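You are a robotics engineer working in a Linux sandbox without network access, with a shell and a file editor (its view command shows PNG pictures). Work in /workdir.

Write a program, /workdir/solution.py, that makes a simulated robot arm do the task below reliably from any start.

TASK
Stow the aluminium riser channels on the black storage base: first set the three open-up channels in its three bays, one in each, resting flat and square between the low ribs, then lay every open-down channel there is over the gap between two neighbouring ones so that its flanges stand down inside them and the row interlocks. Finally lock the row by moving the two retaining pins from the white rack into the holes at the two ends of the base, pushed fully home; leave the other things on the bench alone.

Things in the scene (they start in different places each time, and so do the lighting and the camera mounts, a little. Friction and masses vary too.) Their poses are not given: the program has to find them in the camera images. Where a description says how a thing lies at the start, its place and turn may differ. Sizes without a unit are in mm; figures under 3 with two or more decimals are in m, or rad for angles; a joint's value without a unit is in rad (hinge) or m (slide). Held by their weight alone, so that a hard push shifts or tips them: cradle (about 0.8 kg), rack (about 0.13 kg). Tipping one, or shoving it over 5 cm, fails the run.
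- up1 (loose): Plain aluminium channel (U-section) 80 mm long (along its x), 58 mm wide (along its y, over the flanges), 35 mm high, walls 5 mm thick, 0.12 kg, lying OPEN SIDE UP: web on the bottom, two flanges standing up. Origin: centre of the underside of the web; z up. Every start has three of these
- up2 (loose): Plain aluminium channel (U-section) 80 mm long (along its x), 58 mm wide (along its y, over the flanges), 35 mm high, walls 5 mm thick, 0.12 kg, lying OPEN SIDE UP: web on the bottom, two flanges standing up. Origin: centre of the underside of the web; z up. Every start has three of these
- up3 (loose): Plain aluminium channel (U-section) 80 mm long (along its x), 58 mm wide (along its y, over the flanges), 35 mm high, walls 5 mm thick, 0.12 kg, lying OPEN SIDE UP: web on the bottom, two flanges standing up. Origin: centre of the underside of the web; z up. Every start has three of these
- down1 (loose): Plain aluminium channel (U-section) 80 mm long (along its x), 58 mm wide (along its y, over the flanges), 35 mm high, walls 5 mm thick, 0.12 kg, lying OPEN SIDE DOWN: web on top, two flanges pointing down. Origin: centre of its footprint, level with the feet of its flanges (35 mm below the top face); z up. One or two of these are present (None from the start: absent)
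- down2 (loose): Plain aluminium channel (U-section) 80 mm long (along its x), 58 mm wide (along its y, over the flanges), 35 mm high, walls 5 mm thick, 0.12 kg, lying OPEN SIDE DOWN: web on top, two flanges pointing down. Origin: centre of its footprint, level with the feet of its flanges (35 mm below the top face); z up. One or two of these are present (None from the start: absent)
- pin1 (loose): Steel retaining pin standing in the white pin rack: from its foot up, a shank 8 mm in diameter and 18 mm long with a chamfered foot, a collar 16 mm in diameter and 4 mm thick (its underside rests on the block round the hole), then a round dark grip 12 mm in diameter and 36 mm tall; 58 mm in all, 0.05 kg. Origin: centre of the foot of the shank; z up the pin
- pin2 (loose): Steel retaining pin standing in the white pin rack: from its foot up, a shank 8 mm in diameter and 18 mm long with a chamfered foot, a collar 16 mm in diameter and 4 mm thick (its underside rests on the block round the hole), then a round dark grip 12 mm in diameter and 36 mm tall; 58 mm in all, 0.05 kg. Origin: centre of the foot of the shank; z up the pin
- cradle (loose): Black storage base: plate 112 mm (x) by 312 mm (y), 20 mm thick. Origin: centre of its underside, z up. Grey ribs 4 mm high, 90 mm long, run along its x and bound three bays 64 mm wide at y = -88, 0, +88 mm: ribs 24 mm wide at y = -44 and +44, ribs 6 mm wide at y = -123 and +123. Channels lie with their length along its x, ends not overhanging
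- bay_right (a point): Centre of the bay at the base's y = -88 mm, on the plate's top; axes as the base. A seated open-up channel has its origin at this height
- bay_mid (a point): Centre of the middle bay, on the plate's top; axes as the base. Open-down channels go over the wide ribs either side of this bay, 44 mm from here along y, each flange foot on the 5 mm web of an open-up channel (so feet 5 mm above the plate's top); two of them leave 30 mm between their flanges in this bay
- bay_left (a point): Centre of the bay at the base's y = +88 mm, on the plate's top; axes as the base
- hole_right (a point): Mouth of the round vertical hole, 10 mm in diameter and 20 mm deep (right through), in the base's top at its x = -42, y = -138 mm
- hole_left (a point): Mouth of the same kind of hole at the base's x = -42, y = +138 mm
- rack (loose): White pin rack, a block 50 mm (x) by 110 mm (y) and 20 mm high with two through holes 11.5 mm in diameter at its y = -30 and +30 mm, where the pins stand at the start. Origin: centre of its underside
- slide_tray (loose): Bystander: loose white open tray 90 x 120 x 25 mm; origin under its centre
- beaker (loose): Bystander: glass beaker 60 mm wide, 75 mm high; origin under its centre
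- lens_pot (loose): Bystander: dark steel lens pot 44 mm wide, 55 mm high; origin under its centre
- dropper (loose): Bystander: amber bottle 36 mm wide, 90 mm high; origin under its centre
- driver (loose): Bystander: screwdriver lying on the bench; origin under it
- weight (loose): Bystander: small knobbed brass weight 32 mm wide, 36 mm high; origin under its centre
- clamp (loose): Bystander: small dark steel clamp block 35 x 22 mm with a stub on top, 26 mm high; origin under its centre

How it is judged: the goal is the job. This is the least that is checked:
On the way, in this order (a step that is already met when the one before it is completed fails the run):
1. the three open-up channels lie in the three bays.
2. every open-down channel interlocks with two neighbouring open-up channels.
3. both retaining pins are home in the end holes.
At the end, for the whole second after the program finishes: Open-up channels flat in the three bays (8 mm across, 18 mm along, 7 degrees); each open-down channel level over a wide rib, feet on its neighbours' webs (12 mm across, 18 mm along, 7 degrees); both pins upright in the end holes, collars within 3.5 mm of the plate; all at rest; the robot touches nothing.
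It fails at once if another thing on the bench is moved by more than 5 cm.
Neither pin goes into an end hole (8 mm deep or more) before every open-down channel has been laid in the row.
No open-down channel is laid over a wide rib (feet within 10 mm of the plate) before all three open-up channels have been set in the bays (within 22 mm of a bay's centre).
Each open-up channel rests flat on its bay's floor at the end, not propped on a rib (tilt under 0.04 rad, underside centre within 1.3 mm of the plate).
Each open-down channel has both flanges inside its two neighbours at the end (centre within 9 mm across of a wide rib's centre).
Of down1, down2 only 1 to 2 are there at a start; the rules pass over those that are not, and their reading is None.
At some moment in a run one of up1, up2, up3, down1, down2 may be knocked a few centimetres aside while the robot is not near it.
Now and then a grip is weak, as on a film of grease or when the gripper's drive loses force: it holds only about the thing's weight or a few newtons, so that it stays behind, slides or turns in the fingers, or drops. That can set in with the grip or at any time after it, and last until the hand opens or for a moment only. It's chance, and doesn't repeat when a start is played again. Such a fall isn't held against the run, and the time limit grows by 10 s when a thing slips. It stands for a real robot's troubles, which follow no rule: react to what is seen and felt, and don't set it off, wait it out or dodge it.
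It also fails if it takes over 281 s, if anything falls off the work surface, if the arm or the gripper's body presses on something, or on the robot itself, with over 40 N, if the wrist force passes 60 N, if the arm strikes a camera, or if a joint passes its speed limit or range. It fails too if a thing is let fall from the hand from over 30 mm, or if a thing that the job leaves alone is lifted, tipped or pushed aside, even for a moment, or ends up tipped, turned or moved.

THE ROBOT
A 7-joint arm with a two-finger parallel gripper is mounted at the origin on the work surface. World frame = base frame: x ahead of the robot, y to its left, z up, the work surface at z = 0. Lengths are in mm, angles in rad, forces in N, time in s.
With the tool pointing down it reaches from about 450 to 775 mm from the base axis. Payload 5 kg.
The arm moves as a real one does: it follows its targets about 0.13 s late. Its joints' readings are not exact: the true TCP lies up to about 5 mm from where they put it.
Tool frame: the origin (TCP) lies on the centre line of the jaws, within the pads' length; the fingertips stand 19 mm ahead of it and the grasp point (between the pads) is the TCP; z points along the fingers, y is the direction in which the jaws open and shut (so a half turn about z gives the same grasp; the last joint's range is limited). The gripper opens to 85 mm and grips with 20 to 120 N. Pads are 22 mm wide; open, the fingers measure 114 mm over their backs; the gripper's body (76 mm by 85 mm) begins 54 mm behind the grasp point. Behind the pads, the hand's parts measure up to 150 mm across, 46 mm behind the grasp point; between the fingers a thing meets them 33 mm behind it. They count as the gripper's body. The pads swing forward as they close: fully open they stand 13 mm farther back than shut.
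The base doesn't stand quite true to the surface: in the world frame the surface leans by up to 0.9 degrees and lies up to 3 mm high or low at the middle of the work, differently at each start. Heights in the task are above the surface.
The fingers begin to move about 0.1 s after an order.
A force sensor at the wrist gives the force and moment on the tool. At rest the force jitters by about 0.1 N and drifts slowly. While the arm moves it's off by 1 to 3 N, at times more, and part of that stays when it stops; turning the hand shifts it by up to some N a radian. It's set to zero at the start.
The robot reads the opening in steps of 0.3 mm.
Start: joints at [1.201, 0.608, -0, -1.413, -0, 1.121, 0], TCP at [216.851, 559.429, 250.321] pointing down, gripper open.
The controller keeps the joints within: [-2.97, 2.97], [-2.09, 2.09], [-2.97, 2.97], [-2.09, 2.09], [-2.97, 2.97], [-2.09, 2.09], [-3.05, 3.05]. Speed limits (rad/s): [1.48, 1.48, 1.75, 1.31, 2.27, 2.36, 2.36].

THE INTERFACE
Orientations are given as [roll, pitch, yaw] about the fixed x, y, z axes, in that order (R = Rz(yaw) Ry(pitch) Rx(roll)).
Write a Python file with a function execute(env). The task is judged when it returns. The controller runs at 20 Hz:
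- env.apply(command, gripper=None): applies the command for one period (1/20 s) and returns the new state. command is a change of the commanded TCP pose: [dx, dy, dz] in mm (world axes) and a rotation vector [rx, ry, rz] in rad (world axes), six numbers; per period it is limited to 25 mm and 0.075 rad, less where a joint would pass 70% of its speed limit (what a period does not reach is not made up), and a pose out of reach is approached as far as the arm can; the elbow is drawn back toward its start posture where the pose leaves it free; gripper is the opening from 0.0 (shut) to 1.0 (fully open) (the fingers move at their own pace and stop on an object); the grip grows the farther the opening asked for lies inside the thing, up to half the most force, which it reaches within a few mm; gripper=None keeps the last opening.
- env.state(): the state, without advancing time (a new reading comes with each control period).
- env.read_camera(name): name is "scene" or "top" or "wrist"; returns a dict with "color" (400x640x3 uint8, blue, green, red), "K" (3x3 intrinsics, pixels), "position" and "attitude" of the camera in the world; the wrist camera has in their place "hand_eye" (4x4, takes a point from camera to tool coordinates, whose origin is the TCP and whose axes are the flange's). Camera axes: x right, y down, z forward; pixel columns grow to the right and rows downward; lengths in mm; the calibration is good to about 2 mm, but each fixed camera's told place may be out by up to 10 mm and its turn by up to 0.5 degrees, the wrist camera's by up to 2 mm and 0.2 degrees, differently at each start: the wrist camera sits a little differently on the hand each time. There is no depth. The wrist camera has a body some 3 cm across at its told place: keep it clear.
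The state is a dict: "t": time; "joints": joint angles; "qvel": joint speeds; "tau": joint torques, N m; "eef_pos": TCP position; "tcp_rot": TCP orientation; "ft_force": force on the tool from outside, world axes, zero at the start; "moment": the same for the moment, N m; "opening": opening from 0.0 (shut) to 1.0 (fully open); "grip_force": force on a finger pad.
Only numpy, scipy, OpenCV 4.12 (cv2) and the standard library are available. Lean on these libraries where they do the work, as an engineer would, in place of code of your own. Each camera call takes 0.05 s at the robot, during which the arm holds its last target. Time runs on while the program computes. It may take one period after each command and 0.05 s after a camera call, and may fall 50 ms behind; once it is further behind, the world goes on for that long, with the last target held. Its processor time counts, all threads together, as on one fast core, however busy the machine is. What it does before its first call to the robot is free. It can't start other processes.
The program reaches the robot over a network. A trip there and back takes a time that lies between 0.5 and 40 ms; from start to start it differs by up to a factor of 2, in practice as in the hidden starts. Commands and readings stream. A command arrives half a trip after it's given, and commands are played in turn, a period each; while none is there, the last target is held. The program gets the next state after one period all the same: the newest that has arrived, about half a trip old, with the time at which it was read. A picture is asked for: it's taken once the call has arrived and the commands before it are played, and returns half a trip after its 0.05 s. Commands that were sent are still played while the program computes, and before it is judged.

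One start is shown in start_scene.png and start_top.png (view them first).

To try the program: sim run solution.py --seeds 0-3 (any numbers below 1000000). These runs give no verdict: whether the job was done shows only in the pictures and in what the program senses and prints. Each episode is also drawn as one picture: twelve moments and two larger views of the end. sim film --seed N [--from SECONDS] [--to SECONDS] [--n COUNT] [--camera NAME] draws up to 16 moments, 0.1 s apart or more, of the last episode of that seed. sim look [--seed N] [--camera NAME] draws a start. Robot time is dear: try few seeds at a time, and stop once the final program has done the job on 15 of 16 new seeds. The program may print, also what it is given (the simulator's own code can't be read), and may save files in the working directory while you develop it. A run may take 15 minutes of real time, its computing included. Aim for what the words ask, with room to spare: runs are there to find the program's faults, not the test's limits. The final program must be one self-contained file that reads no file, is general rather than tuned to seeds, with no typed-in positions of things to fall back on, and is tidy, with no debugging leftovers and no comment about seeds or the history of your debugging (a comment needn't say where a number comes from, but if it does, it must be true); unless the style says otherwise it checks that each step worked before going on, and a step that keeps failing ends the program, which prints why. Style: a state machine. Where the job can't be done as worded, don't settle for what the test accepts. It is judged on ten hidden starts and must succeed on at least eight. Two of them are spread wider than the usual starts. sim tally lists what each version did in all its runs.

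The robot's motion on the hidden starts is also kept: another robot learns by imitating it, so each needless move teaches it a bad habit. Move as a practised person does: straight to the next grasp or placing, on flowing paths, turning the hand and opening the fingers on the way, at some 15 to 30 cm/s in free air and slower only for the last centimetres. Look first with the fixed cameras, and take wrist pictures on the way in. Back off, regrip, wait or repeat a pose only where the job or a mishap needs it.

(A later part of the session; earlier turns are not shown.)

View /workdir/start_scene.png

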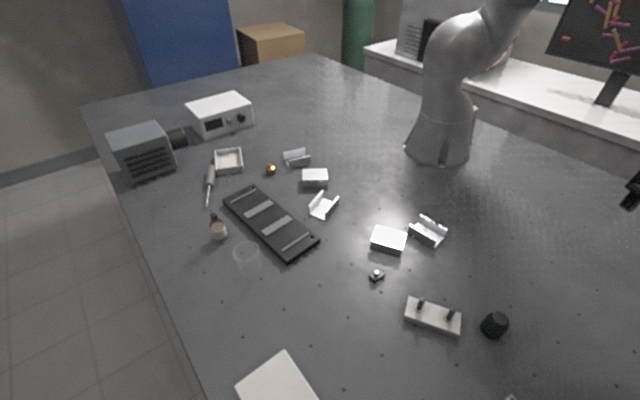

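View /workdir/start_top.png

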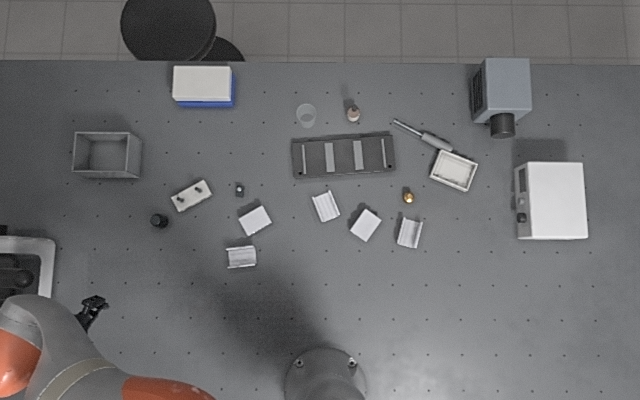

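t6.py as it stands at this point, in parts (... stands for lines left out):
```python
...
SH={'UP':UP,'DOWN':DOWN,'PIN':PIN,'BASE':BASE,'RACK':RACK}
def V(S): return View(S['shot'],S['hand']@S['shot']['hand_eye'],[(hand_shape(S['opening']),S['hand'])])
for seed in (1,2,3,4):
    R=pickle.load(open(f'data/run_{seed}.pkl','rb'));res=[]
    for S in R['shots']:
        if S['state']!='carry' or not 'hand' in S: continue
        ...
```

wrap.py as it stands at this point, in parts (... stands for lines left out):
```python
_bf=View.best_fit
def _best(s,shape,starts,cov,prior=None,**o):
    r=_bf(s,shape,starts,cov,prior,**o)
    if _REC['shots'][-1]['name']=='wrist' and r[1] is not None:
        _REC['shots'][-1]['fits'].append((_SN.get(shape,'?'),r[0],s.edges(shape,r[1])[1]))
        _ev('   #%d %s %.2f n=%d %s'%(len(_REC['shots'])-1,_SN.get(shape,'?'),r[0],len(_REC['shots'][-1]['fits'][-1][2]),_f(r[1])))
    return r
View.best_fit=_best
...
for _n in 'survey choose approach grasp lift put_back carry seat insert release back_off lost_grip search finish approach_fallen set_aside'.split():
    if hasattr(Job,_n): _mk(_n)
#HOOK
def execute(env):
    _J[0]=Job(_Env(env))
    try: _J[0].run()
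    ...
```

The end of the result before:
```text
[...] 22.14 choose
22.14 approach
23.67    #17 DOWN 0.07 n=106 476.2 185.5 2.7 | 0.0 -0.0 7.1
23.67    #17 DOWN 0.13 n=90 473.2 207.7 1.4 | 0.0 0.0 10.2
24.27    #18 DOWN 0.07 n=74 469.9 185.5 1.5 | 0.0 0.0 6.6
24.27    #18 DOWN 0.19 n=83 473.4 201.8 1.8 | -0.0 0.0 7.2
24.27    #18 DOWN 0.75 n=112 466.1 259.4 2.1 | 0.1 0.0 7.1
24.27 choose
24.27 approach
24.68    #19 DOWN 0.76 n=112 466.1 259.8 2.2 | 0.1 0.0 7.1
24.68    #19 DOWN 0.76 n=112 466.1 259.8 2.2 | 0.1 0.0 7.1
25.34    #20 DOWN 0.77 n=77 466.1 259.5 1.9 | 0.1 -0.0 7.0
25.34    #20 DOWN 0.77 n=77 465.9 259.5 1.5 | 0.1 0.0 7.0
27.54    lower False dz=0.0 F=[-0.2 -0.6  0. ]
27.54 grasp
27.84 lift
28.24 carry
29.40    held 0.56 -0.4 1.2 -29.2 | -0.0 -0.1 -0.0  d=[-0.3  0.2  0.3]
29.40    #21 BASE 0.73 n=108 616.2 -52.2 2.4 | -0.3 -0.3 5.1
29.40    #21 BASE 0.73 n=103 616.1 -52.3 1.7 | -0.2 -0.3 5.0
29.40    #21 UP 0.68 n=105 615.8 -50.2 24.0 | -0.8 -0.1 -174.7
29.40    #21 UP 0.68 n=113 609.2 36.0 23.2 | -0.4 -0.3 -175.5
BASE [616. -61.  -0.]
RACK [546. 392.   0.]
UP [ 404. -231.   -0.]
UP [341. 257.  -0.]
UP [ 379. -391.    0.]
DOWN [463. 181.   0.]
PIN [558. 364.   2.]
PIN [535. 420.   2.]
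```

View /workdir/pics/part_0_7.png

```bash
cd /workdir; python3 shots.py 7:26 7:27 7:30 7:32
```

View /workdir/m1.png

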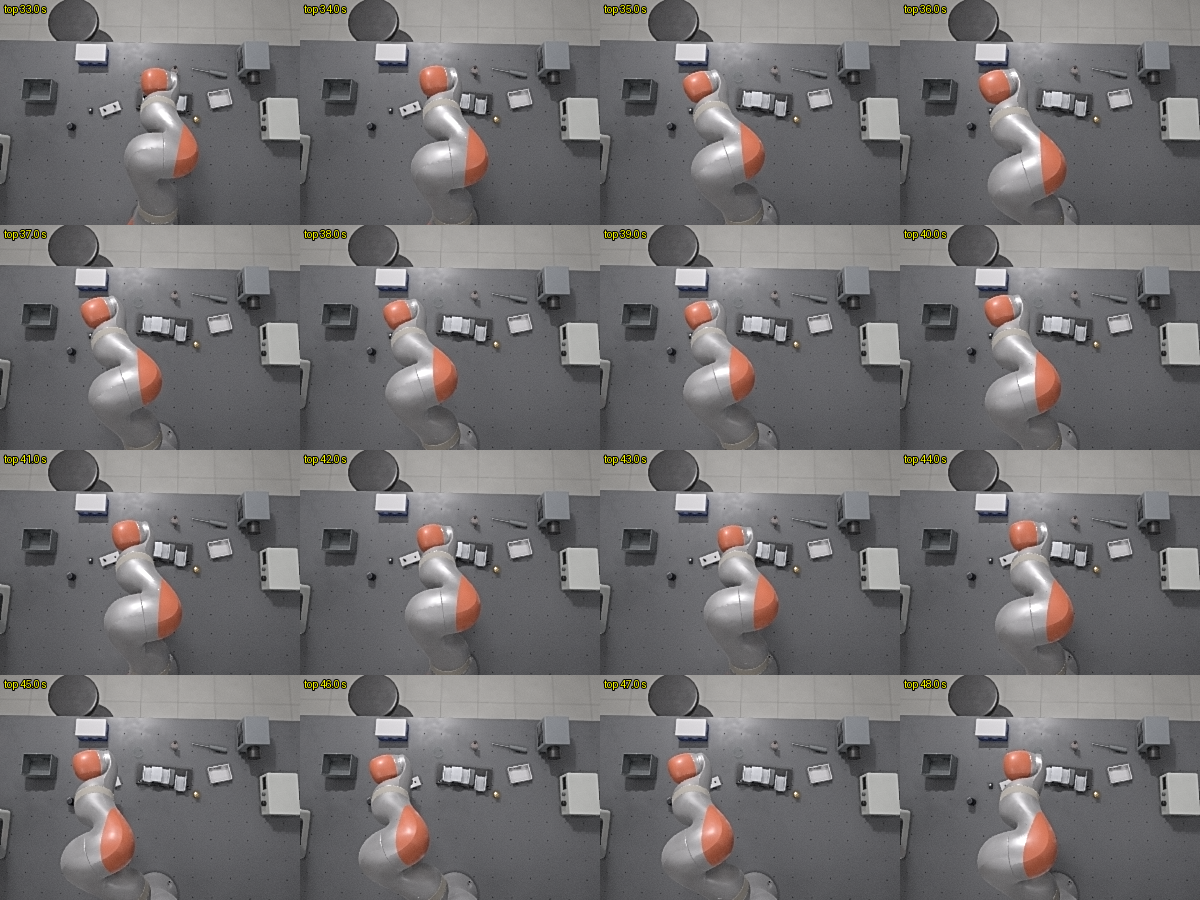

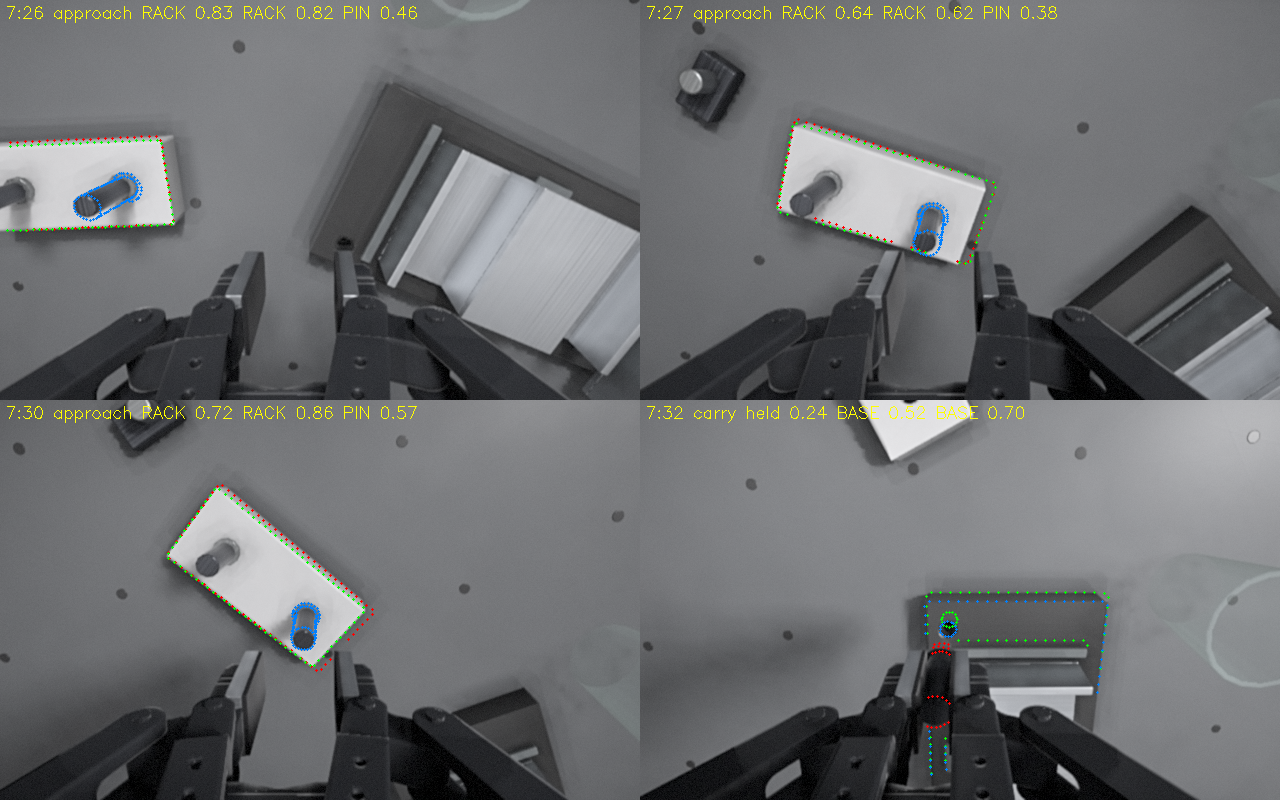

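```bash
cd /workdir; python3 - <<'E'
from ed import *
edit([
("""    def _add(self""",'''    def block(self, x, y, z):
        """A solid block standing on the origin, with all its edges."""
        self.box((-x / 2, -y / 2, 0), (x / 2, y / 2, z))
        for level in (0, z):
            self.rectangle(-x / 2, x / 2, -y / 2, y / 2, level)

    def _add(self'''),
("""    s.rectangle(-56, 56, -156, 156, PLATE)
    s.box((-56, -156, 0), (56, 156, PLATE))
""","    s.block(112, 312, PLATE)\n"),
("""    s.rectangle(-25, 25, -55, 55, PLATE)
    s.box((-25, -55, 0), (25, 55, PLATE))
""","    s.block(50, 110, PLATE)\n"),
('"""A solid block standing on the origin, with all its edges."""','"""A solid block standing on the origin, with its top and bottom edges."""'),
])
E
cat > t7.py <<'E'
from solution import *
import pickle
np.set_printoptions(suppress=True,precision=1,linewidth=160)
SH={'UP':UP,'DOWN':DOWN,'PIN':PIN,'BASE':BASE,'RACK':RACK}
def V(S): return View(S['shot'],S['hand']@S['shot']['hand_eye'],[(hand_shape(S['opening']),S['hand'])])
if __name__=='__main__':
  for seed in range(1,9):
    R=pickle.load(open(f'data/run_{seed}.pkl','rb'));out=[]
    for S in R['shots']:
        old=[f for f in S['fits'] if f[0]=='RACK']
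        if not old or S['state']!='approach': continue
        W=[(SH[n],T) for n,T in S['world']];v=V(S).behind([w for w in W if w[0] is PIN])
        T0=W[1][1].copy();T0[2,3]=W[0][1][2,3]
        sc,T,_=v.best_fit(RACK,v.search(RACK,T0,30,3,np.radians([-4,0,4]))[:2],spread(25,25,4,.01,.01,.1),T0)
        out.append('%.2f:%.1f'%(sc,T[2,3]))
    print(seed,out[:6],'old',W[1][1][2,3].round(1))
E
python3 t7.py
```

```text
1 ['0.85:3.7', '0.87:4.1', '0.86:3.6', '0.83:3.1', '0.82:3.6', '0.84:3.3'] old 3.9
2 ['0.85:6.0', '0.90:5.2', '0.86:5.3', '0.87:5.0'] old 6.1
3 ['0.84:5.1', '0.87:4.9', '0.77:4.9', '0.85:4.4'] old 5.3
4 ['0.78:4.2', '0.88:5.7', '0.82:5.1', '0.85:5.0'] old 6.1
5 ['0.76:5.8', '0.90:4.8', '0.84:5.3', '0.84:4.6'] old 6.7
6 ['0.88:11.3', '0.89:10.2', '0.88:10.5', '0.88:10.1'] old 11.0
7 ['0.85:10.2', '0.86:9.6', '0.89:10.6', '0.89:10.2', '0.88:10.0', '0.88:9.7'] old 10.2
8 ['0.84:5.5', '0.89:4.8', '0.87:5.9', '0.89:4.5'] old 5.7
```

```bash
cd /workdir; python3 - <<'E'
from ed import *
between("def kinematics(","def twist(",'''def link_frames(joints):
    """The frame of each joint, followed by the tool's."""
    frames, T = [], np.eye(4)
    for angle, axis, length in zip(joints, JOINT_AXES, LINKS):
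        frames.append(T @ pose(rot=rotmat(axis * angle)))
        T = frames[-1] @ pose((0, 0, length))
    return frames + [T]


def kinematics(joints):
    """Tool pose and Jacobian of the arm."""
    *frames, tool = link_frames(joints)
    axes = [T[:3, :3] @ axis for T, axis in zip(frames, JOINT_AXES)]
    return tool, np.c_[np.cross(axes, [tool[:3, 3] - T[:3, 3] for T in frames]), axes].T


''')
edit([
("INNER_REACH = 418.0\n","INNER_REACH = 418.0\nLINK_SHAPES = {2: rod_shape(105, -80, 500), 4: rod_shape(90, -80, 470), 6: rod_shape(80, -70, 290)}\n"),
("def fingertip(width):",'''def rod_shape(radius, z0, z1):
    s = Shape()
    s.cylinders = [(radius, z0, z1)]
    return s


def fingertip(width):'''),
("""        return View(shot, pose(shot["position"], rot=rpy(shot["attitude"])))""",
"""        frames = link_frames(self.state["joints"])
        links = [(shape, frames[joint]) for joint, shape in LINK_SHAPES.items()]
        return View(shot, pose(shot["position"], rot=rpy(shot["attitude"])), links)"""),
("""    points = np.c_[xs[columns], ys[rows]]
    return points[cdist(points, [T[:2, 3] for T in channels]).min(1) > 68]
""","""    points = np.c_[xs[columns], ys[rows], np.zeros(len(rows))]
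    for T in channels:
        points = points[(np.abs(transform(inverse(T), points)[:, :2]) > (55, 44)).any(1)]
    return points[:, :2]
"""),
("UP, DOWN = channel_shape(True), channel_shape(False)\n","UP, DOWN = channel_shape(True), channel_shape(False)\nCHANNELS = (UP, DOWN)\n"),
])
between("def fallen_channel(","def fallen_pin(",'''def channel_starts(view, shape, near):
    """For each way a channel may lie about a point of the bench, the likeliest first: rough poses."""
    centre = np.array([0, 0, 17.5])
    ways = [(0, 0, 17.5), (0, 0, 40), (0, 0.3, 29), (np.pi / 2, 0, 29), (0.35, 0, 28), (0, 0, 74), (0.15, 0, 43),
            (0, 0.55, 38), (np.pi / 2, 0, 50), (np.pi, 0, 17.5), (0, 0.45, 55), (0.55, 0, 52)]     # roll, pitch, height
    for roll, pitch, height in ways:
        R = rpy((roll, pitch, 0))
        turns = np.radians(np.arange(0, 180 if abs(R[2, 2]) == 1 else 360, 10))
        yield view.search(shape, pose(near + (0, 0, height) - R @ centre, rot=R), 100, 5, turns)[:3]


''')
between("UNSEEN = spread(","def execute(env)",'''UNSEEN = spread(25, 25, 8, 0.012, 0.012, 0.1)       # known from the fixed cameras only
SHIFTED = spread(25, 25, 3, 0.012, 0.012, 0.1)      # somewhere near, at a known height
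TUMBLED = spread(25, 25, 15, 0.15, 0.15, 0.15)
DRIFT = spread(3, 3, 0.5, 0.003, 0.003, 0.02)       # between two wrist pictures
GOOD_FIT, SURE_FIT = 0.5, 0.62

Grip = namedtuple("Grip", "hand span")              # hand pose, and the width between the pads


class Part:
    def __init__(self, shape, T):
        self.shape, self.T, self.cov = shape, T, UNSEEN
        self.surveyed = T         # pose from the fixed cameras, until the wrist camera has seen it
        self.slot = None          # index of the slot that it is known to sit in
        self.lost = False         # no longer at T
        self.disturbed = False    # knocked or dropped, so that anything may lie beside it
        self.tries = self.bumps = 0

    @property
    def name(self):
        return NAMES[self.shape]

    @property
    def fallen(self):
        return tilt_of(self.T) > 0.7

    @property
    def good_fit(self):
        return GOOD_FIT if self.shape is not PIN else 0.3 if self.fallen else 0.4


class Job:
    """State machine: each state is a method that returns the next one."""

    def __init__(self, env):
        self.arm = Arm(env)
        self.base = self.rack = None
        self.base_from_top = None         # the base's pose as the top camera has it
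        self.clutter = None               # bench points taken by other things
        self.parts = []
        self.part = self.slot = None      # what is being moved, and where to; no slot means out of the way
        self.grip = None                  # with the hand pose in the part's frame
        self.held = None                  # the part's pose in the tool frame while it is held
        self.taken_at = None              # hand vector of the last grasp
        self.jaw_offsets = [0.0]          # where the wrist camera sees the middle of the jaws
        self.heights = []                 # measured points of the bench

    def run(self):
        state = self.survey
        while state:
            if self.arm.state["t"] > TIME_LIMIT:
                raise Failure("out of time")
            try:
                state = state()
            except Dropped:
                print(f"the {self.part.name} slipped out of the fingers")
                state = self.lost_grip
            except Bumped:
                print(f"unexpected contact while handling the {self.part.name}")
                state = self.back_off

    # ---- what is known about the bench

    def bench(self, xy):
        """Height of the bench: a plane through the measured points, held near level."""
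        points = np.reshape(self.heights, (-1, 3))
        A = np.c_[points[:, :2] - xy[:2], np.ones(len(points))]
        return np.linalg.solve(A.T @ A + np.diag([1e4, 1e4, 0.02]), A.T @ points[:, 2])[2]

    def others(self, part):
        """Shapes and poses of all things whose place is known, but for this one."""
        return [(p.shape, p.T) for p in [self.base, self.rack, *self.parts]
                if p is not part and not p.lost and not (p is self.part and self.held is not None)]

    def in_base(self, part):
        return inverse(self.base.T) @ part.T

    def slot_pose(self, shape, slot):
        return self.base.T @ SLOTS[shape][slot]

    def seat_of(self, part):
        """The slot that the part sits in squarely, if any."""
        for slot, place in enumerate(SLOTS[part.shape]):
            T = inverse(place) @ self.in_base(part)
            x, y, z = np.abs(T[:3, 3])
            if part.shape is PIN:
                if np.hypot(x, y) < 4.5 and z < 6 and tilt_of(T) < 0.15:
                    return slot
            elif x < 9 and y < 3.5 and z < 3.2 and tilt_of(T) < 0.05 and abs(wrap(yaw_of(T), np.pi)) < 0.07:
                return slot
        return None

    def possible(self, part, T):
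        """Whether a channel could be at T: not sunk into the bench or the base, nor one with another."""
        points = transform(T, part.shape.points)
        x, y, z = transform(inverse(self.base.T), points).T
        sunk = self.base.surveyed is None and np.any((abs(x) < 52) & (abs(y) < 152) & (z < PLATE - 4))
        middle = transform(T, (0, 0, 17.5))
        twin = any(shape in CHANNELS and np.linalg.norm(transform(other, (0, 0, 17.5)) - middle) < 12
                   for shape, other in self.others(part))
        return not sunk and not twin and points[:, 2].min() > self.bench(middle) - 14

    def update(self, part, T, cov):
        """Accept a new pose, and pass on what it says about everything that depends on it."""
        move = T @ inverse(part.T)
        part.disturbed |= apart(T, part.T) > (12 if self.heights else 22)
        part.T, part.cov = T, cov
        riders = []
        if part is self.base:
            riders = [p for p in self.parts if p.slot is not None]
        elif part is self.rack:
            riders = [p for p in self.parts if p.shape is PIN and p.surveyed is not None]
        for p in riders:
            p.T = move @ p.T
        if part.surveyed is not None and part.shape is not PIN:
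            self.heights.append(T[:3, 3])
            bias = T[:2, 3] - part.surveyed[:2, 3]
            for p in [self.base, self.rack, *self.parts]:
                if not part.disturbed and p is not part and p not in riders and p.surveyed is not None:
                    p.T = pose((*bias, self.bench(p.T[:3, 3]))) @ p.surveyed
        part.surveyed = None

    def locate(self, part, view, reach=0):
        """Refine a part's pose in a wrist picture, searching so far round it; False if it is not found."""
        others = self.others(part)
        sight = view.behind(others if part.shape is PIN else [o for o in others if o[0] is not BASE])
        starts = [part.T] + sight.search(part.shape, part.T, 6, 1)
        score, T, cov = sight.best_fit(part.shape, starts, part.cov + DRIFT, part.T)
        for distance, step, turns in ((30, 3, np.arange(-8, 9, 4)), (110, 5, np.arange(-90, 90, 7.5))):
            wide = distance > 30
            if distance <= reach and not (wide and score > SURE_FIT):
                starts = (view.without(others) if wide else sight).search(
                    part.shape, part.T, distance, step, np.radians(turns))
                found = sight.best_fit(part.shape, starts[:2], UNSEEN if len(self.heights) < 4 else SHIFTED)
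                if found[0] > score + 0.04 and (part.shape not in CHANNELS or self.possible(part, found[1])):
                    score, T, cov = found
        if score < part.good_fit or len(sight.edges(part.shape, T)[0]) < 30:
            return False
        self.update(part, T, cov)
        return True

    def locate_target(self, view, sure):
        """Refine the pose of the part to be grasped; a standing pin takes its height from the rack."""
        part = self.part
        if part.shape is not PIN:
            in_sight = sure or len(view.edges(part.shape, part.T)[0]) > 65
            return self.locate(part, view, 110 if in_sight else 30)
        if apart(part.T, self.rack.T) < 40:
            if not self.locate(self.rack, view, 30):
                return False
            x, y, _ = transform(inverse(self.rack.T), part.T[:3, 3])
            part.T = pose(transform(self.rack.T, (x, y, PLATE - 18)), yaw_of(part.T))
            part.cov = spread(2, 2, 0.01, 1e-3, 1e-3, 1e-3)
        return self.locate(part, view)

    def locate_held(self, view, hand):
        """Measure how the part sits in the fingers, in which it may slide and turn; False if unclear."""
        view, shape = view.within(hand), self.part.shape
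        if shape is PIN:
            slides = [self.held @ pose((0, 0, -slide)) for slide in np.arange(-3, 28, 1.5)]
            scores = np.array([view.score(PIN, T) for T in slides])
            if scores.max() > max(0.3, scores[:5].max() + 0.1):
                self.held = slides[scores.argmax()]
            if self.part.fallen:
                self.held = view.fit(PIN, self.held, spread(1.5, 0.5, 1.5, 0.005, 0.03, 0.005), reaches=(4, 3, 2))[1]
            return True
        cov = spread(3, 1.5, 3, 0.005, 0.03, 0.005)
        score, T, _ = view.fit(shape, self.held, cov)
        if score < GOOD_FIT or np.linalg.norm(T[:3, 3] - self.held[:3, 3]) > 3:
            starts = [pose((0, 0, slide), rot=rotmat((0, pitch, 0))) @ self.held
                      for slide in np.arange(-8, 21, 4) for pitch in np.arange(-0.6, 0.61, 0.15)]
            starts.sort(key=lambda S: -view.score(shape, S, blur=3))
            other, S, _ = view.best_fit(shape, starts[:4], cov + spread(4, 0, 5, 0, 0.1, 0), reaches=(10, 8, 6, 4, 2, 2))
            if other > max(score + 0.05, GOOD_FIT):
                score, T = other, S
        if score > 0.8 * GOOD_FIT:
            self.held = T
        if score > GOOD_FIT:
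            self.jaw_offsets.append(self.gripped_point()[1])
        return score > 0.8 * GOOD_FIT

    def gripped_point(self):
        """Where the point of the part that was meant to lie between the pads is, in the tool frame."""
        return (self.held @ self.grip.hand)[:3, 3]

    def row_intact(self, view, base):
        """Check the stowed channels in plain sight of a picture that has the base at this pose."""
        shift = base @ inverse(self.base.T)
        moved = []
        for part in self.parts:
            if part.slot is None or part.shape is PIN:
                continue
            T = shift @ part.T
            sight = view.behind((shape, shift @ other) for shape, other in self.others(part) if shape is not BASE)
            if len(sight.edges(part.shape, T)[0]) > 55:
                here = sight.best_fit(part.shape, [T], spread(1.5, 1.5, 1, 0.01, 0.01, 0.02), reaches=(3, 2, 1.5))[0]
                starts = [S for S in view.search(part.shape, T, 40, 2) if apart(S, T) > 6]
                there, S, _ = sight.best_fit(part.shape, starts, SHIFTED, reaches=(3, 2, 1.5))
                if here < 0.3 or (there > here + 0.08 and apart(S, T) > 6):
                    moved.append(part)
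        for part in moved:
            print(f"an {part.name} has left its place in the row")
            part.slot, part.lost = None, True
        return not moved

    def row_intact_from_top(self):
        if all(p.slot is None for p in self.parts):
            return True
        top = self.arm.fixed_view("top")
        sight = top.behind((p.shape, self.base_from_top @ self.in_base(p)) for p in self.parts if p.slot is not None)
        score, base, _ = sight.best_fit(BASE, [self.base_from_top], spread(2, 2, 0.01, 1e-4, 1e-4, 0.01), reaches=(2, 1.5))
        return score < 0.35 or self.row_intact(top, base)

    # ---- hand poses

    def clear(self, hand, width):
        """Whether the hand can come down to this pose past all the known things."""
        points = transform(hand, hand_points(width))
        above = hand[:3, 3] + (0, 0, 1e5)
        return not any(shape.hides(transform(inverse(T), points), transform(inverse(T), above), 1.0).any()
                       for shape, T in self.others(self.part))

    def obstacles(self):
        known = [transform(T, shape.points)[::2, :2] for shape, T in self.others(self.part)]
        return KDTree(np.vstack([self.clutter, *known]))

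    def upright_grips(self):
        """Grips for a part that stands the right way up, the handiest first."""
        part, now, final = self.part, self.arm.goal[5], self.place_yaw()
        if part.shape is PIN:
            return [Grip(part.T @ pose((0, 0, 46), (now + final) / 2 + turn - yaw_of(part.T)) @ POINT_DOWN, 12.0)
                    for turn in (0, 0.8, -0.8, 1.6)]
        yaws = [wrap(yaw_of(part.T) + half) for half in (0, np.pi)]
        half = np.pi * np.argmin([abs(yaw - now) + 1.5 * abs(yaw - final) for yaw in yaws])
        places = [((x, 0, z), 58.0) for x, z in ((0, 29), (0, 38), (15, 33), (-15, 33))]
        if part.shape is UP:
            places += [((0, y, 36), 5.0) for y in (-26.5, 26.5)]
        places += [((x, 0, 35), 58.0) for x in (30, -30)]
        return [Grip(part.T @ pose(point, half) @ POINT_DOWN, span) for point, span in places]

    def fallen_grips(self):
        """Grips for a fallen part: slanted, to right it, or else upright, to lay it somewhere roomier."""
        part = self.part
        head = part.T[:2, 2] if abs(part.T[2, 2]) < 0.7 else part.T[:2, 1]
        head = head / np.linalg.norm(head)
        yaw = np.arctan2(-head[1], -head[0])
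        if part.shape is PIN:
            span, slanted = 12.0, transform(part.T, (0, 0, 48)) + (0, 0, 16)
            level = transform(part.T, (0, 0, 38)) + (0, 0, 14)
        else:
            middle, top = transform(part.T, (0, 0, 17.5)), transform(part.T, part.shape.points)[:, 2].max()
            span, slanted, level = 80.0, np.r_[middle[:2] + 3 * head, top - 15], np.r_[middle[:2], top - 14]
        bearing = np.arctan2(level[1], level[0])
        q = np.r_[slanted, 0, -SLANT, bearing + wrap(yaw - bearing)]
        roomy = self.obstacles().query(q[:2] + np.outer([40, 80, 120], head))[0].min() > 45
        options = [q] * (roomy and reachable(q)) + [np.r_[level, 0, 0, bearing + wrap(yaw - bearing, np.pi)]]
        return [Grip(hand_pose(option), span) for option in options]

    def plan_grip(self):
        """Choose a grip with room for the fingers, passing over those that ended in a bump."""
        part = self.part
        grips = self.fallen_grips() if part.fallen else self.upright_grips()
        for play in (16 if part.shape is PIN else 12, 6):
            free = [grip for grip in grips if self.clear(grip.hand, min(grip.span + play, 85.0))]
            if free:
                hand, span = free[part.bumps % len(free)]
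                self.grip, self.arm.width = Grip(inverse(part.T) @ hand, span), min(span + play, 85.0)
                return True
        return False

    def grasp_vector(self):
        hand = self.part.T @ self.grip.hand @ pose((0, -np.median(self.jaw_offsets), 0))
        return hand_vector(hand, np.arctan2(hand[1, 3], hand[0, 3]))

    def place_yaw(self):
        """Jaws across the row for a channel; along the bays for a pin, with the camera outboard."""
        turn = np.sign(SLOTS[PIN][self.slot][1, 3]) * np.pi / 2 if self.part.shape is PIN else 0
        return yaw_of(self.base.T) + turn

    def upright_pitch(self):
        """The hand's pitch at which the held part is upright."""
        axis = (POINT_DOWN @ self.held)[:3, 2]
        pitch = -np.arctan2(axis[0], axis[2])
        return pitch if abs(pitch) > 0.03 else 0.0

    def place_vector(self):
        """Hand vector that puts the held part upright in its slot."""
        target = self.slot_pose(self.part.shape, self.slot)
        q = np.array([0, 0, 0, 0, self.upright_pitch(), self.place_yaw()])
        if self.part.shape is not PIN:
            q[5] += wrap(yaw_of(target) - yaw_of(hand_pose(q) @ self.held), np.pi)
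        q[:3] = target[:3, 3] - (hand_pose(q) @ self.held)[:3, 3]
        return q

    def spare_vector(self, pitch):
        """Hand vector over a roomy spot nearby, pointing round the robot, as suits a slanted hand."""
        here, obstacles, options = self.arm.goal, self.obstacles(), []
        for radius in (470, 510, 550):
            for bearing in np.radians(np.arange(-40, 41, 4)):
                for yaw in (bearing - np.pi / 2, bearing + np.pi / 2):
                    q = np.array([radius * np.cos(bearing), radius * np.sin(bearing), 0, 0, pitch, yaw])
                    lean = np.zeros(2)
                    if self.part.fallen:
                        lean = hand_pose(q)[:2, 0] if pitch else (hand_pose(q) @ self.held)[:2, 2]
                    room = obstacles.query(q[:2] + np.outer([0, 50, 100, 150], lean))[0].min()
                    cost = 0.05 * np.linalg.norm(q[:2] - here[:2]) + 4 * abs(yaw - here[5])
                    options.append((min(room, 90) - cost, q))
        return max(options, key=lambda option: option[0])[1]

    def underside(self, hand, T):
        return transform(hand @ T, self.part.shape.points)[:, 2].min()

    def carry_height(self):
        return self.bench(self.arm.goal) + CARRY_HEIGHT + np.hypot(self.held[0, 3], self.held[2, 3])

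    def rise(self, height=HOVER_HEIGHT):
        """Start climbing with the empty hand, and play it until the way is clear for travelling on."""
        arm = self.arm
        end = arm.climb(max(self.bench(arm.goal) + height, arm.goal[2]))
        arm.run(arm.clock + 0.6 * (end - arm.clock), limit=2.5 * BUMP)

    def count_try(self):
        self.part.tries += 1
        if self.part.tries > MAX_TRIES:
            raise Failure(f"the {self.part.name} is still not in its place after {MAX_TRIES} tries")

    def next_moves(self):
        """The (part, slot) pairs that may be done next, the best first."""
        for shape, slots in SLOTS.items():
            loose = [p for p in self.parts if p.shape is shape and p.slot is None]
            if loose:
                break
        free = [s for s in range(len(slots)) if not any(p.shape is shape and p.slot == s for p in self.parts)]
        loose.sort(key=lambda p: self.in_base(p)[1, 3])
        moves = []
        for part in sorted(loose, key=lambda p: (not self.on_base(p), apart(p.T, self.arm.pose))):
            if shape is PIN or len(loose) < len(free) or self.on_base(part):
                slot = min(free, key=lambda s: apart(part.T, self.slot_pose(shape, s)))
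            else:
                slot = free[loose.index(part)]
            if shape is UP:
                lanes = [SLOTS[UP][slot][1, 3]] + [self.in_base(part)[1, 3]] * self.on_base(part)
                covers = [p for p in self.parts if p.shape is DOWN and self.on_base(p)
                          and min(abs(self.in_base(p)[1, 3] - y) for y in lanes) < 66]
                if covers:
                    return [(p, None) for p in covers]
            moves.append((part, slot))
        return moves

    def on_base(self, part):
        x, y, _ = self.in_base(part)[:3, 3]
        return part.surveyed is None and part.disturbed + (part.slot is not None) > 0 and abs(x) < 88 and abs(y) < 170

    # ---- states of the plain job

    def survey(self):
        """Find everything with the fixed cameras."""
        for _ in range(3):
            top, scene = self.arm.fixed_view("top"), self.arm.fixed_view("scene")
            top.blockers = scene.blockers = []
            base, rack = find_base(top), find_rack(top)
            if base is not None and rack is not None:
                channels = find_channels(top, scene, base, rack)[:5]
                if len(channels) >= 4:
                    break
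        else:
            raise Failure("the base, the rack and at least four channels were not all found")
        self.base, self.rack, self.base_from_top = Part(BASE, base), Part(RACK, rack), base
        for rank, (_, poses) in enumerate(sorted(channels, key=lambda c: -c[0])):
            shape = UP if rank < 3 else DOWN
            self.parts.append(Part(shape, poses[shape]))
        self.clutter = find_clutter(top, [p.T for p in self.parts])
        self.parts += [Part(PIN, rack @ pose((0, y, PLATE - 18))) for y in (-30, 30)]
        return self.choose

    def choose(self):
        """Decide what to move next, and how to grip it."""
        for self.part in self.parts:
            if self.part.lost:
                return self.search
        if all(p.slot is not None for p in self.parts):
            return self.finish
        for self.part, self.slot in self.next_moves():
            if self.plan_grip():
                self.count_try()
                self.part.slot = None
                return self.approach_fallen if self.part.fallen else self.approach
        raise Failure(f"there is no room for the fingers beside the {self.part.name}")

    def approach(self):
        """Travel to the part and descend round it, correcting from two wrist pictures."""
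        arm, part = self.arm, self.part
        q = self.grasp_vector()
        arrival = arm.steer(q)
        arm.climb(max(self.bench(q) + HOVER_HEIGHT, q[2] + 60), arrival - arm.clock)
        arm.run(arrival - 0.55)
        early = self.locate_target(arm.wrist_view()[0], False)
        if early:
            if self.off_course(self.grasp_vector()) > 30:
                return self.choose
            arm.steer(self.grasp_vector(), 0.5)
            arm.run(arrival - 0.2)
            arm.climb(self.grasp_vector()[2] + self.feeling_depth(), 0.95)
        arm.run(arrival + 0.05)
        found = self.locate_target(arm.wrist_view()[0], True)
        q = self.grasp_vector()
        if not found or self.off_course(q) > (8 if early else 20) or not self.clear(hand_pose(q), arm.width):
            if early:
                arm.brake(0.1)
            part.lost = not found
            return self.choose
        arm.tare()
        steered, depth = arm.steer(q), self.feeling_depth()
        if not early:
            arm.run(steered - 0.2)
        arm.climb(q[2] + depth, max(0.4, arm.end - arm.clock) if early else 0.95)
        arm.run(arm.end - 0.05, limit=0.6 * BUMP)
        if depth and arm.lower_until_touch(q[2], 2 * CREEP):
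            raise Bumped
        return self.grasp

    def off_course(self, q):
        return np.linalg.norm((q - self.arm.goal) * (1, 1, 0, 50, 50, 50))

    def feeling_depth(self):
        """The last stretch of the descent is felt out if a disturbed part has things beside it."""
        tips = transform(self.part.T @ self.grip.hand, hand_points(self.arm.width)[:42])
        return 24.0 * (self.part.disturbed and self.obstacles().query(tips[:, :2])[0].min() < 12)

    def grasp(self):
        """Close gently, and check that the fingers hold something of the right width."""
        arm, part, span = self.arm, self.part, self.grip.span
        if not self.row_intact_from_top():
            self.rise()
            return self.choose
        for _ in range(16):
            arm.width = max(span - 8, arm.width - (5 if arm.width > span + 5 else 2), 0)
            arm.origin[2] += 0.02 * max(arm.force[2] - BUMP, 0)
            arm.tick()
            if arm.state["grip_force"] > 1.6 * FIRM_GRIP:
                break
        arm.width = max(span - 8, 0)
        if abs(arm.opening - span + 1) > 3 or arm.state["grip_force"] < FIRM_GRIP:
            print(f"no firm hold on the {part.name}")
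            return self.release
        self.taken_at, self.held = arm.goal, inverse(arm.pose) @ part.T
        self.held[1, 3] += np.median(self.jaw_offsets) - self.gripped_point()[1]
        arm.empty_below = max(span - 5, 1.0)
        return self.lift

    def lift(self):
        """Rise until the part is clear of its neighbours, if the grip stays firm."""
        arm, part = self.arm, self.part
        end = arm.climb(max(self.carry_height(), arm.goal[2] + 45))
        clear = arm.clock + (0.9 if self.on_base(part) else 0.6) * (end - arm.clock)
        while arm.clock < clear:
            arm.run(arm.clock + PERIOD, limit=2.5 * BUMP)
            if arm.state["grip_force"] < FIRM_GRIP:
                print(f"the grip on the {part.name} is weak")
                arm.brake(0.1)
                return self.put_back
        return self.onward()

    def onward(self):
        """A fallen part goes straight to its slot only if it is a pin in a slanted grip."""
        direct = not self.part.fallen or (self.part.shape is PIN and self.taken_at[4] < -0.8 * SLANT)
        return self.carry if direct and self.slot is not None else self.set_aside

    def carry(self):
        """Travel to the slot and descend to just above it, correcting from two wrist pictures."""
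        arm, part = self.arm, self.part
        gap = 22 if part.shape is PIN else 3
        arrival = arm.steer(self.place_vector())
        arm.run(arrival - 0.55)
        view, early, _ = self.locate_slot()
        if early and not self.row_intact(view, self.base.T):
            return self.put_back
        arm.steer(self.place_vector(), 0.5)
        if early:
            arm.run(arrival - 0.12)
            arm.climb(self.place_vector()[2] + gap, 0.9)
        arm.run(arrival + 0.12)
        _, base_seen, part_seen = self.locate_slot()
        q = self.place_vector()
        if not base_seen or not part_seen or (early and self.off_course(q) > 8):
            print(f"the {part.name} is not lined up with its place")
            arm.brake(0.1)
            return self.back_off if part_seen or part.tries % 2 else self.put_back
        arm.tare()
        steered = arm.steer(q)
        if not early:
            arm.run(steered - 0.2)
        arm.climb(q[2] + gap, max(0.4, arm.end - arm.clock) if early else 0.9)
        arm.run(arm.end - 0.1, limit=0.5 * BUMP)
        return self.insert if part.shape is PIN else self.seat

    def locate_slot(self):
        """Measure the base and the held part in one picture, so that the camera's errors cancel."""
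        view, hand = self.arm.wrist_view()
        part_seen = self.locate_held(view, hand)
        view = view.behind([(self.part.shape, hand @ self.held)])
        unsure = self.base.surveyed is not None or self.part.tries > 2
        return view, self.locate(self.base, view, 30 if unsure else 0), part_seen

    def seat(self):
        """Lower a channel until it rests; it must do so at the height of its slot."""
        arm, z = self.arm, self.place_vector()[2]
        arm.lower_until_touch(z - 4)
        if arm.pose[2, 3] > z + 2.8:
            print(f"the {self.part.name} came to rest too high")
            return self.back_off
        return self.release

    def insert(self):
        """Feel the pin into its hole, trying round about if it lands on the rim, and push it home."""
        arm, q = self.arm, self.place_vector()
        for attempt, offset in enumerate([(0, 0), (2.5, 0), (-2.5, 0), (0, 2.5), (0, -2.5), (5, 0), (-5, 0)]):
            if attempt:
                arm.run(arm.climb(arm.goal[2] + 2, 0.15))
                arm.run(arm.steer(q + np.r_[transform(pose(yaw=q[5]), (*offset, 0)), 0, 0, 0], 0.25))
            if not arm.lower_until_touch(q[2] + 13, 1.5 * CREEP):
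                break
        else:
            print("the pin did not find its hole")
            return self.back_off
        if not arm.lower_until_touch(q[2] + 4, 3 * CREEP):
            arm.lower_until_touch(q[2] - 4)
        if arm.pose[2, 3] > q[2] + 6:
            print("the pin stuck before it was home")
            return self.back_off
        return self.release

    def release(self):
        """Let go, rise, and check in a wrist picture where the part has been left."""
        arm, part = self.arm, self.part
        if self.held is not None:
            part.T = arm.pose @ self.held
        arm.empty_below = self.held = None
        arm.width = min(self.grip.span + 11, 85.0)
        for _ in range(12):
            arm.tick()
            if arm.opening > self.grip.span + 2:
                break
        self.rise()
        part.cov = spread(1, 1, 1.5, 0.03, 0.03, 0.01)
        view = arm.wrist_view()[0]
        part.lost = not self.locate(part, view)
        if self.base.surveyed is None and apart(part.T, self.base.T) < 160 and self.locate(self.base, view):
            self.row_intact(view, self.base.T)
        if not part.lost:
            part.slot = self.seat_of(part)
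            part.disturbed |= part.slot is None and apart(part.T, self.slot_pose(part.shape, self.slot or 0)) < 30
        return self.choose

    def finish(self):
        self.arm.run(self.arm.end + 0.15)
        if not self.row_intact_from_top():
            return self.choose
        print("all channels are stowed and both pins are home")
        return None

    # ---- states after a mishap

    def set_down(self, q, floor):
        """Bring the hand over the hand vector q and lower the held part until it rests near the floor height."""
        arm = self.arm
        if self.off_course(q) > 3:
            arm.run(arm.steer(q) - 0.1)
        self.locate_held(*arm.wrist_view())
        z = q[2] + floor - self.underside(hand_pose(q), self.held)
        arm.run(arm.climb(min(arm.goal[2], z + 6)))
        arm.tare()
        arm.lower_until_touch(z - 5)
        return self.release

    def put_back(self):
        """Return the part to where it was taken from."""
        if self.off_course(self.taken_at) > 3:
            self.arm.run(self.arm.climb(self.carry_height()) - 0.15)
        return self.set_down(self.taken_at, self.underside(np.eye(4), self.part.T))

    def set_aside(self):
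        """Lay the part on a roomy spot; a slanted grip gives a fallen one a quarter turn on the way."""
        self.arm.run()
        if self.part.fallen:
            q = self.spare_vector(SLANT if self.taken_at[4] < -0.8 * SLANT else 0.0)
        else:
            q = self.spare_vector(self.upright_pitch())
        return self.set_down(q, self.bench(q))

    def approach_fallen(self):
        """Come at a fallen part along the fingers, and feel for what a pin lies on."""
        arm, part = self.arm, self.part
        q = self.grasp_vector()
        back = np.r_[-70 * hand_pose(q)[:3, 2], 0, 0, 0]
        arm.run(arm.steer(q + back) - 0.2)
        arm.run(arm.climb((q + back)[2]) + 0.1)
        part.lost = not self.locate(part, arm.wrist_view()[0], 30 * (part.shape is not PIN))
        if part.lost:
            return self.choose
        q = self.grasp_vector()
        arm.run(arm.move(q + back) - 0.1)
        arm.tare()
        arm.run(arm.move(q + (0, 0, 7 if part.shape is PIN else 30, 0, 0, 0), 1.0), limit=0.6 * BUMP)
        if part.shape is not PIN:
            if arm.lower_until_touch(q[2], 2 * CREEP):
                raise Bumped
        elif arm.lower_until_touch(q[2] - 6):
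            arm.run(arm.climb(arm.goal[2] + 1.5, 0.15))
        return self.grasp

    def back_off(self):
        """Get clear of an unexpected contact, and try the move again."""
        if self.held is None:
            self.part.bumps += 1
            self.part.disturbed = True
            self.rise()
            return self.choose
        self.count_try()
        self.arm.run(self.arm.climb(self.carry_height()), limit=2.5 * BUMP)
        return self.onward()

    def lost_grip(self):
        """Stop; a part that was lost over its own place is most likely still there."""
        arm, part = self.arm, self.part
        T, self.held = arm.pose @ self.held, None
        arm.brake()
        arm.width = min(self.grip.span + 12, 85.0)
        if apart(T, part.T) < 10 and T[2, 3] - part.T[2, 3] < 45 and not part.fallen:
            self.rise()
        else:
            part.T, part.lost = pose(T[:3, 3]), True
        return self.choose

    def search(self):
        """Look from above, and then round about, for a part that has been knocked aside or dropped."""
        arm, part = self.arm, self.part
        self.count_try()
        centre = np.r_[part.T[:2, 3], self.bench(part.T[:3, 3])]
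        self.rise(HOVER_HEIGHT + 40)
        arm.width = 85.0
        for offset in ((0, 0), (-120, 0), (0, 140), (120, 0), (0, -140)):
            near = centre + (*offset, 0)
            radius, bearing = np.hypot(near[0], near[1]), np.arctan2(near[1], near[0])
            yaw = np.clip(arm.goal[5], bearing - 2, bearing + 2)
            eye = near[:2] - 25 * np.array([np.cos(yaw), np.sin(yaw)])
            arm.steer(np.r_[eye * np.clip(radius, 450, 740) / radius, 0, 0, 0, yaw])
            arm.run(arm.end + 0.1)
            view = arm.wrist_view()[0]
            self.locate(self.rack, view)
            if self.locate(self.base, view):
                self.row_intact(view, self.base.T)
            score, T, cov = self.find_pin(view, near) if part.shape is PIN else self.find_channel(view, near)
            if score > (0.42 if part.shape is PIN else GOOD_FIT):
                part.T, part.cov, part.surveyed, part.lost, part.disturbed = T, cov, None, False, True
                part.slot = self.seat_of(part)
                return self.choose
        raise Failure(f"the {part.name} is not found")

    def find_channel(self, view, near):
        """Best fit of the lost channel: slid along its length, or else lying in any way about this point."""
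        part, others = self.part, self.others(self.part)
        sight = view.behind(other for other in others if other[0] is not BASE)
        slid = [part.T @ pose((x, 0, 0)) for x in range(-80, 81, 4)]
        slid.sort(key=lambda T: -sight.score(part.shape, T, blur=2))
        best = (0.0, None, None)
        for starts in chain([slid[:2]], channel_starts(view.without(others), part.shape, near)):
            for start in starts:
                found = sight.best_fit(part.shape, [start], TUMBLED, reaches=(8, 8, 6, 4, 3, 2, 2))
                if found[0] > best[0] and self.possible(part, found[1]):
                    best = found
            if best[0] > 0.66:
                break
        return best

    def find_pin(self, view, near):
        """Best fit of the lost pin: standing in a vacant hole, or else lying on the bench or the row."""
        others = self.others(self.part)
        holes = [self.slot_pose(PIN, s) for s in (0, 1)] + [self.rack.T @ pose((0, y, PLATE - 18)) for y in (-30, 30)]
        holes = [H for H in holes if not any(shape is PIN and apart(H, T) < 10 for shape, T in others)]
        standing = view.behind(others).best_fit(PIN, holes, spread(2, 2, 1, 0.01, 0.01, 0.01))
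        if standing[0] > GOOD_FIT:
            return standing
        return fallen_pin(view, near, near[2] + np.array([0, PLATE, PLATE + 5, PLATE + 40]))


''')
edit([("from collections import deque","from collections import deque, namedtuple\nfrom itertools import chain"),
("from scipy.spatial.distance import cdist","from scipy.spatial import KDTree"),
("MAX_TRIES = 10                # approaches per part","MAX_TRIES = 12                # approaches, searches and repeats per part")])
s=open('wrap.py').read()
s=s.replace("#HOOK","""_ri=Job.row_intact
def _row(s,v,b):
    _REC['shots'][-1].update(row=(b.copy(),[(_SN[p.shape],p.slot,b@s.in_base(p)) for p in s.parts if not(p is s.part and s.held is not None)],v.T,[(x.boxes,x.cylinders,T) for x,T in v.blockers]))
    return _ri(s,v,b)
Job.row_intact=_row
#HOOK""").replace("if _REC['shots'][-1]['name']=='wrist' and r[1] is not None:","if _J[1]!='survey' and r[1] is not None:").replace("_ev('   #%d %s %.2f","_ev('   #%d'+_REC['shots'][-1]['name'][0]+' %s %.2f".replace("'   #%d'+_REC['shots'][-1]['name'][0]+' %s %.2f","'   #%d %s %.2f"))
open('wrap.py','w').write(s)
E
time ./go.sh 7-10
```

```text
seed 7: ran (38.14 s, 2.62 s of it while the program computed)
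  peaks : {'wrist_N': 32.0, 'joint_speed': 0.59}
  printed:
    31.7 an open-up channel has left its place in the row
    31.7 an open-up channel has left its place in the row
    31.7 an open-up channel has left its place in the row
    Traceback (most recent call last):
      File "/workdir/dev.py", line 1460, in execute
        try: _J[0].run()
             ~~~~~~~~~^^
      File "/workdir/dev.py", line 761, in run
        state = state()
      File "/workdir/dev.py", line 1448, in g
        _J[1]=n; _ev(n); return f(s)
                                ~^^^
      File "/workdir/dev.py", line 1090, in choose
        for self.part, self.slot in self.next_moves():
                                    ~~~~~~~~~~~~~~~^^
      File "/workdir/dev.py", line 1049, in next_moves
        lanes = [SLOTS[UP][slot][1, 3]] + [self.in_base(part)[1, 3]] * self.on_base(part)
                                          ~~~~~~~~~~~~~~~~~~~~~~~~~~~^~~~~~~~~~~~~~~~~~~~
    TypeError: can't multiply sequence by non-int of type 'numpy.bool'
    
seed 8: ran (51.83 s, 2.73 s of it while the program computed)
  peaks : {'wrist_N': 32.6, 'joint_speed': 0.61}
  printed:
    50.3 all channels are stowed and both pins are home
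seed 9: ran (52.44 s, 5.27 s of it while the program computed)
  peaks : {'wrist_N': 25.91, 'joint_speed': 0.6}
  printed:
    45.9 an open-down channel has left its place in the row
    47.6 an open-up channel has left its place in the row
    Traceback (most recent call last):
      File "/workdir/dev.py", line 1460, in execute
        try: _J[0].run()
             ~~~~~~~~~^^
      File "/workdir/dev.py", line 761, in run
        state = state()
      File "/workdir/dev.py", line 1448, in g
        _J[1]=n; _ev(n); return f(s)
                                ~^^^
      File "/workdir/dev.py", line 1090, in choose
        for self.part, self.slot in self.next_moves():
                                    ~~~~~~~~~~~~~~~^^
      File "/workdir/dev.py", line 1049, in next_moves
        lanes = [SLOTS[UP][slot][1, 3]] + [self.in_base(part)[1, 3]] * self.on_base(part)
                                          ~~~~~~~~~~~~~~~~~~~~~~~~~~~^~~~~~~~~~~~~~~~~~~~
    TypeError: can't multiply sequence by non-int of type 'numpy.bool'
    
seed 10: ran (8.57 s, 1.08 s of it while the program computed)
  peaks : {'wrist_N': 29.38, 'joint_speed': 0.38}
  printed:
    4.9 the grip on the open-up channel is weak
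    Traceback (most recent call last):
      File "/workdir/dev.py", line 1460, in execute
        try: _J[0].run()
             ~~~~~~~~~^^
      File "/workdir/dev.py", line 761, in run
        state = state()
      File "/workdir/dev.py", line 1448, in g
        _J[1]=n; _ev(n); return f(s)
                                ~^^^
      File "/workdir/dev.py", line 1090, in choose
        for self.part, self.slot in self.next_moves():
                                    ~~~~~~~~~~~~~~~^^
      File "/workdir/dev.py", line 1049, in next_moves
        lanes = [SLOTS[UP][slot][1, 3]] + [self.in_base(part)[1, 3]] * self.on_base(part)
                                          ~~~~~~~~~~~~~~~~~~~~~~~~~~~^~~~~~~~~~~~~~~~~~~~
    TypeError: can't multiply sequence by non-int of type 'numpy.bool'
    
seed 7 drawn, picture: /workdir/pics/film_35_7.png
seed 8 drawn, picture: /workdir/pics/film_35_8.png
seed 9 drawn, picture: /workdir/pics/film_35_9.png
seed 10 drawn, picture: /workdir/pics/film_35_10.png
4 run

real	1m13.247s
user	0m0.069s
sys	0m0.009s
```

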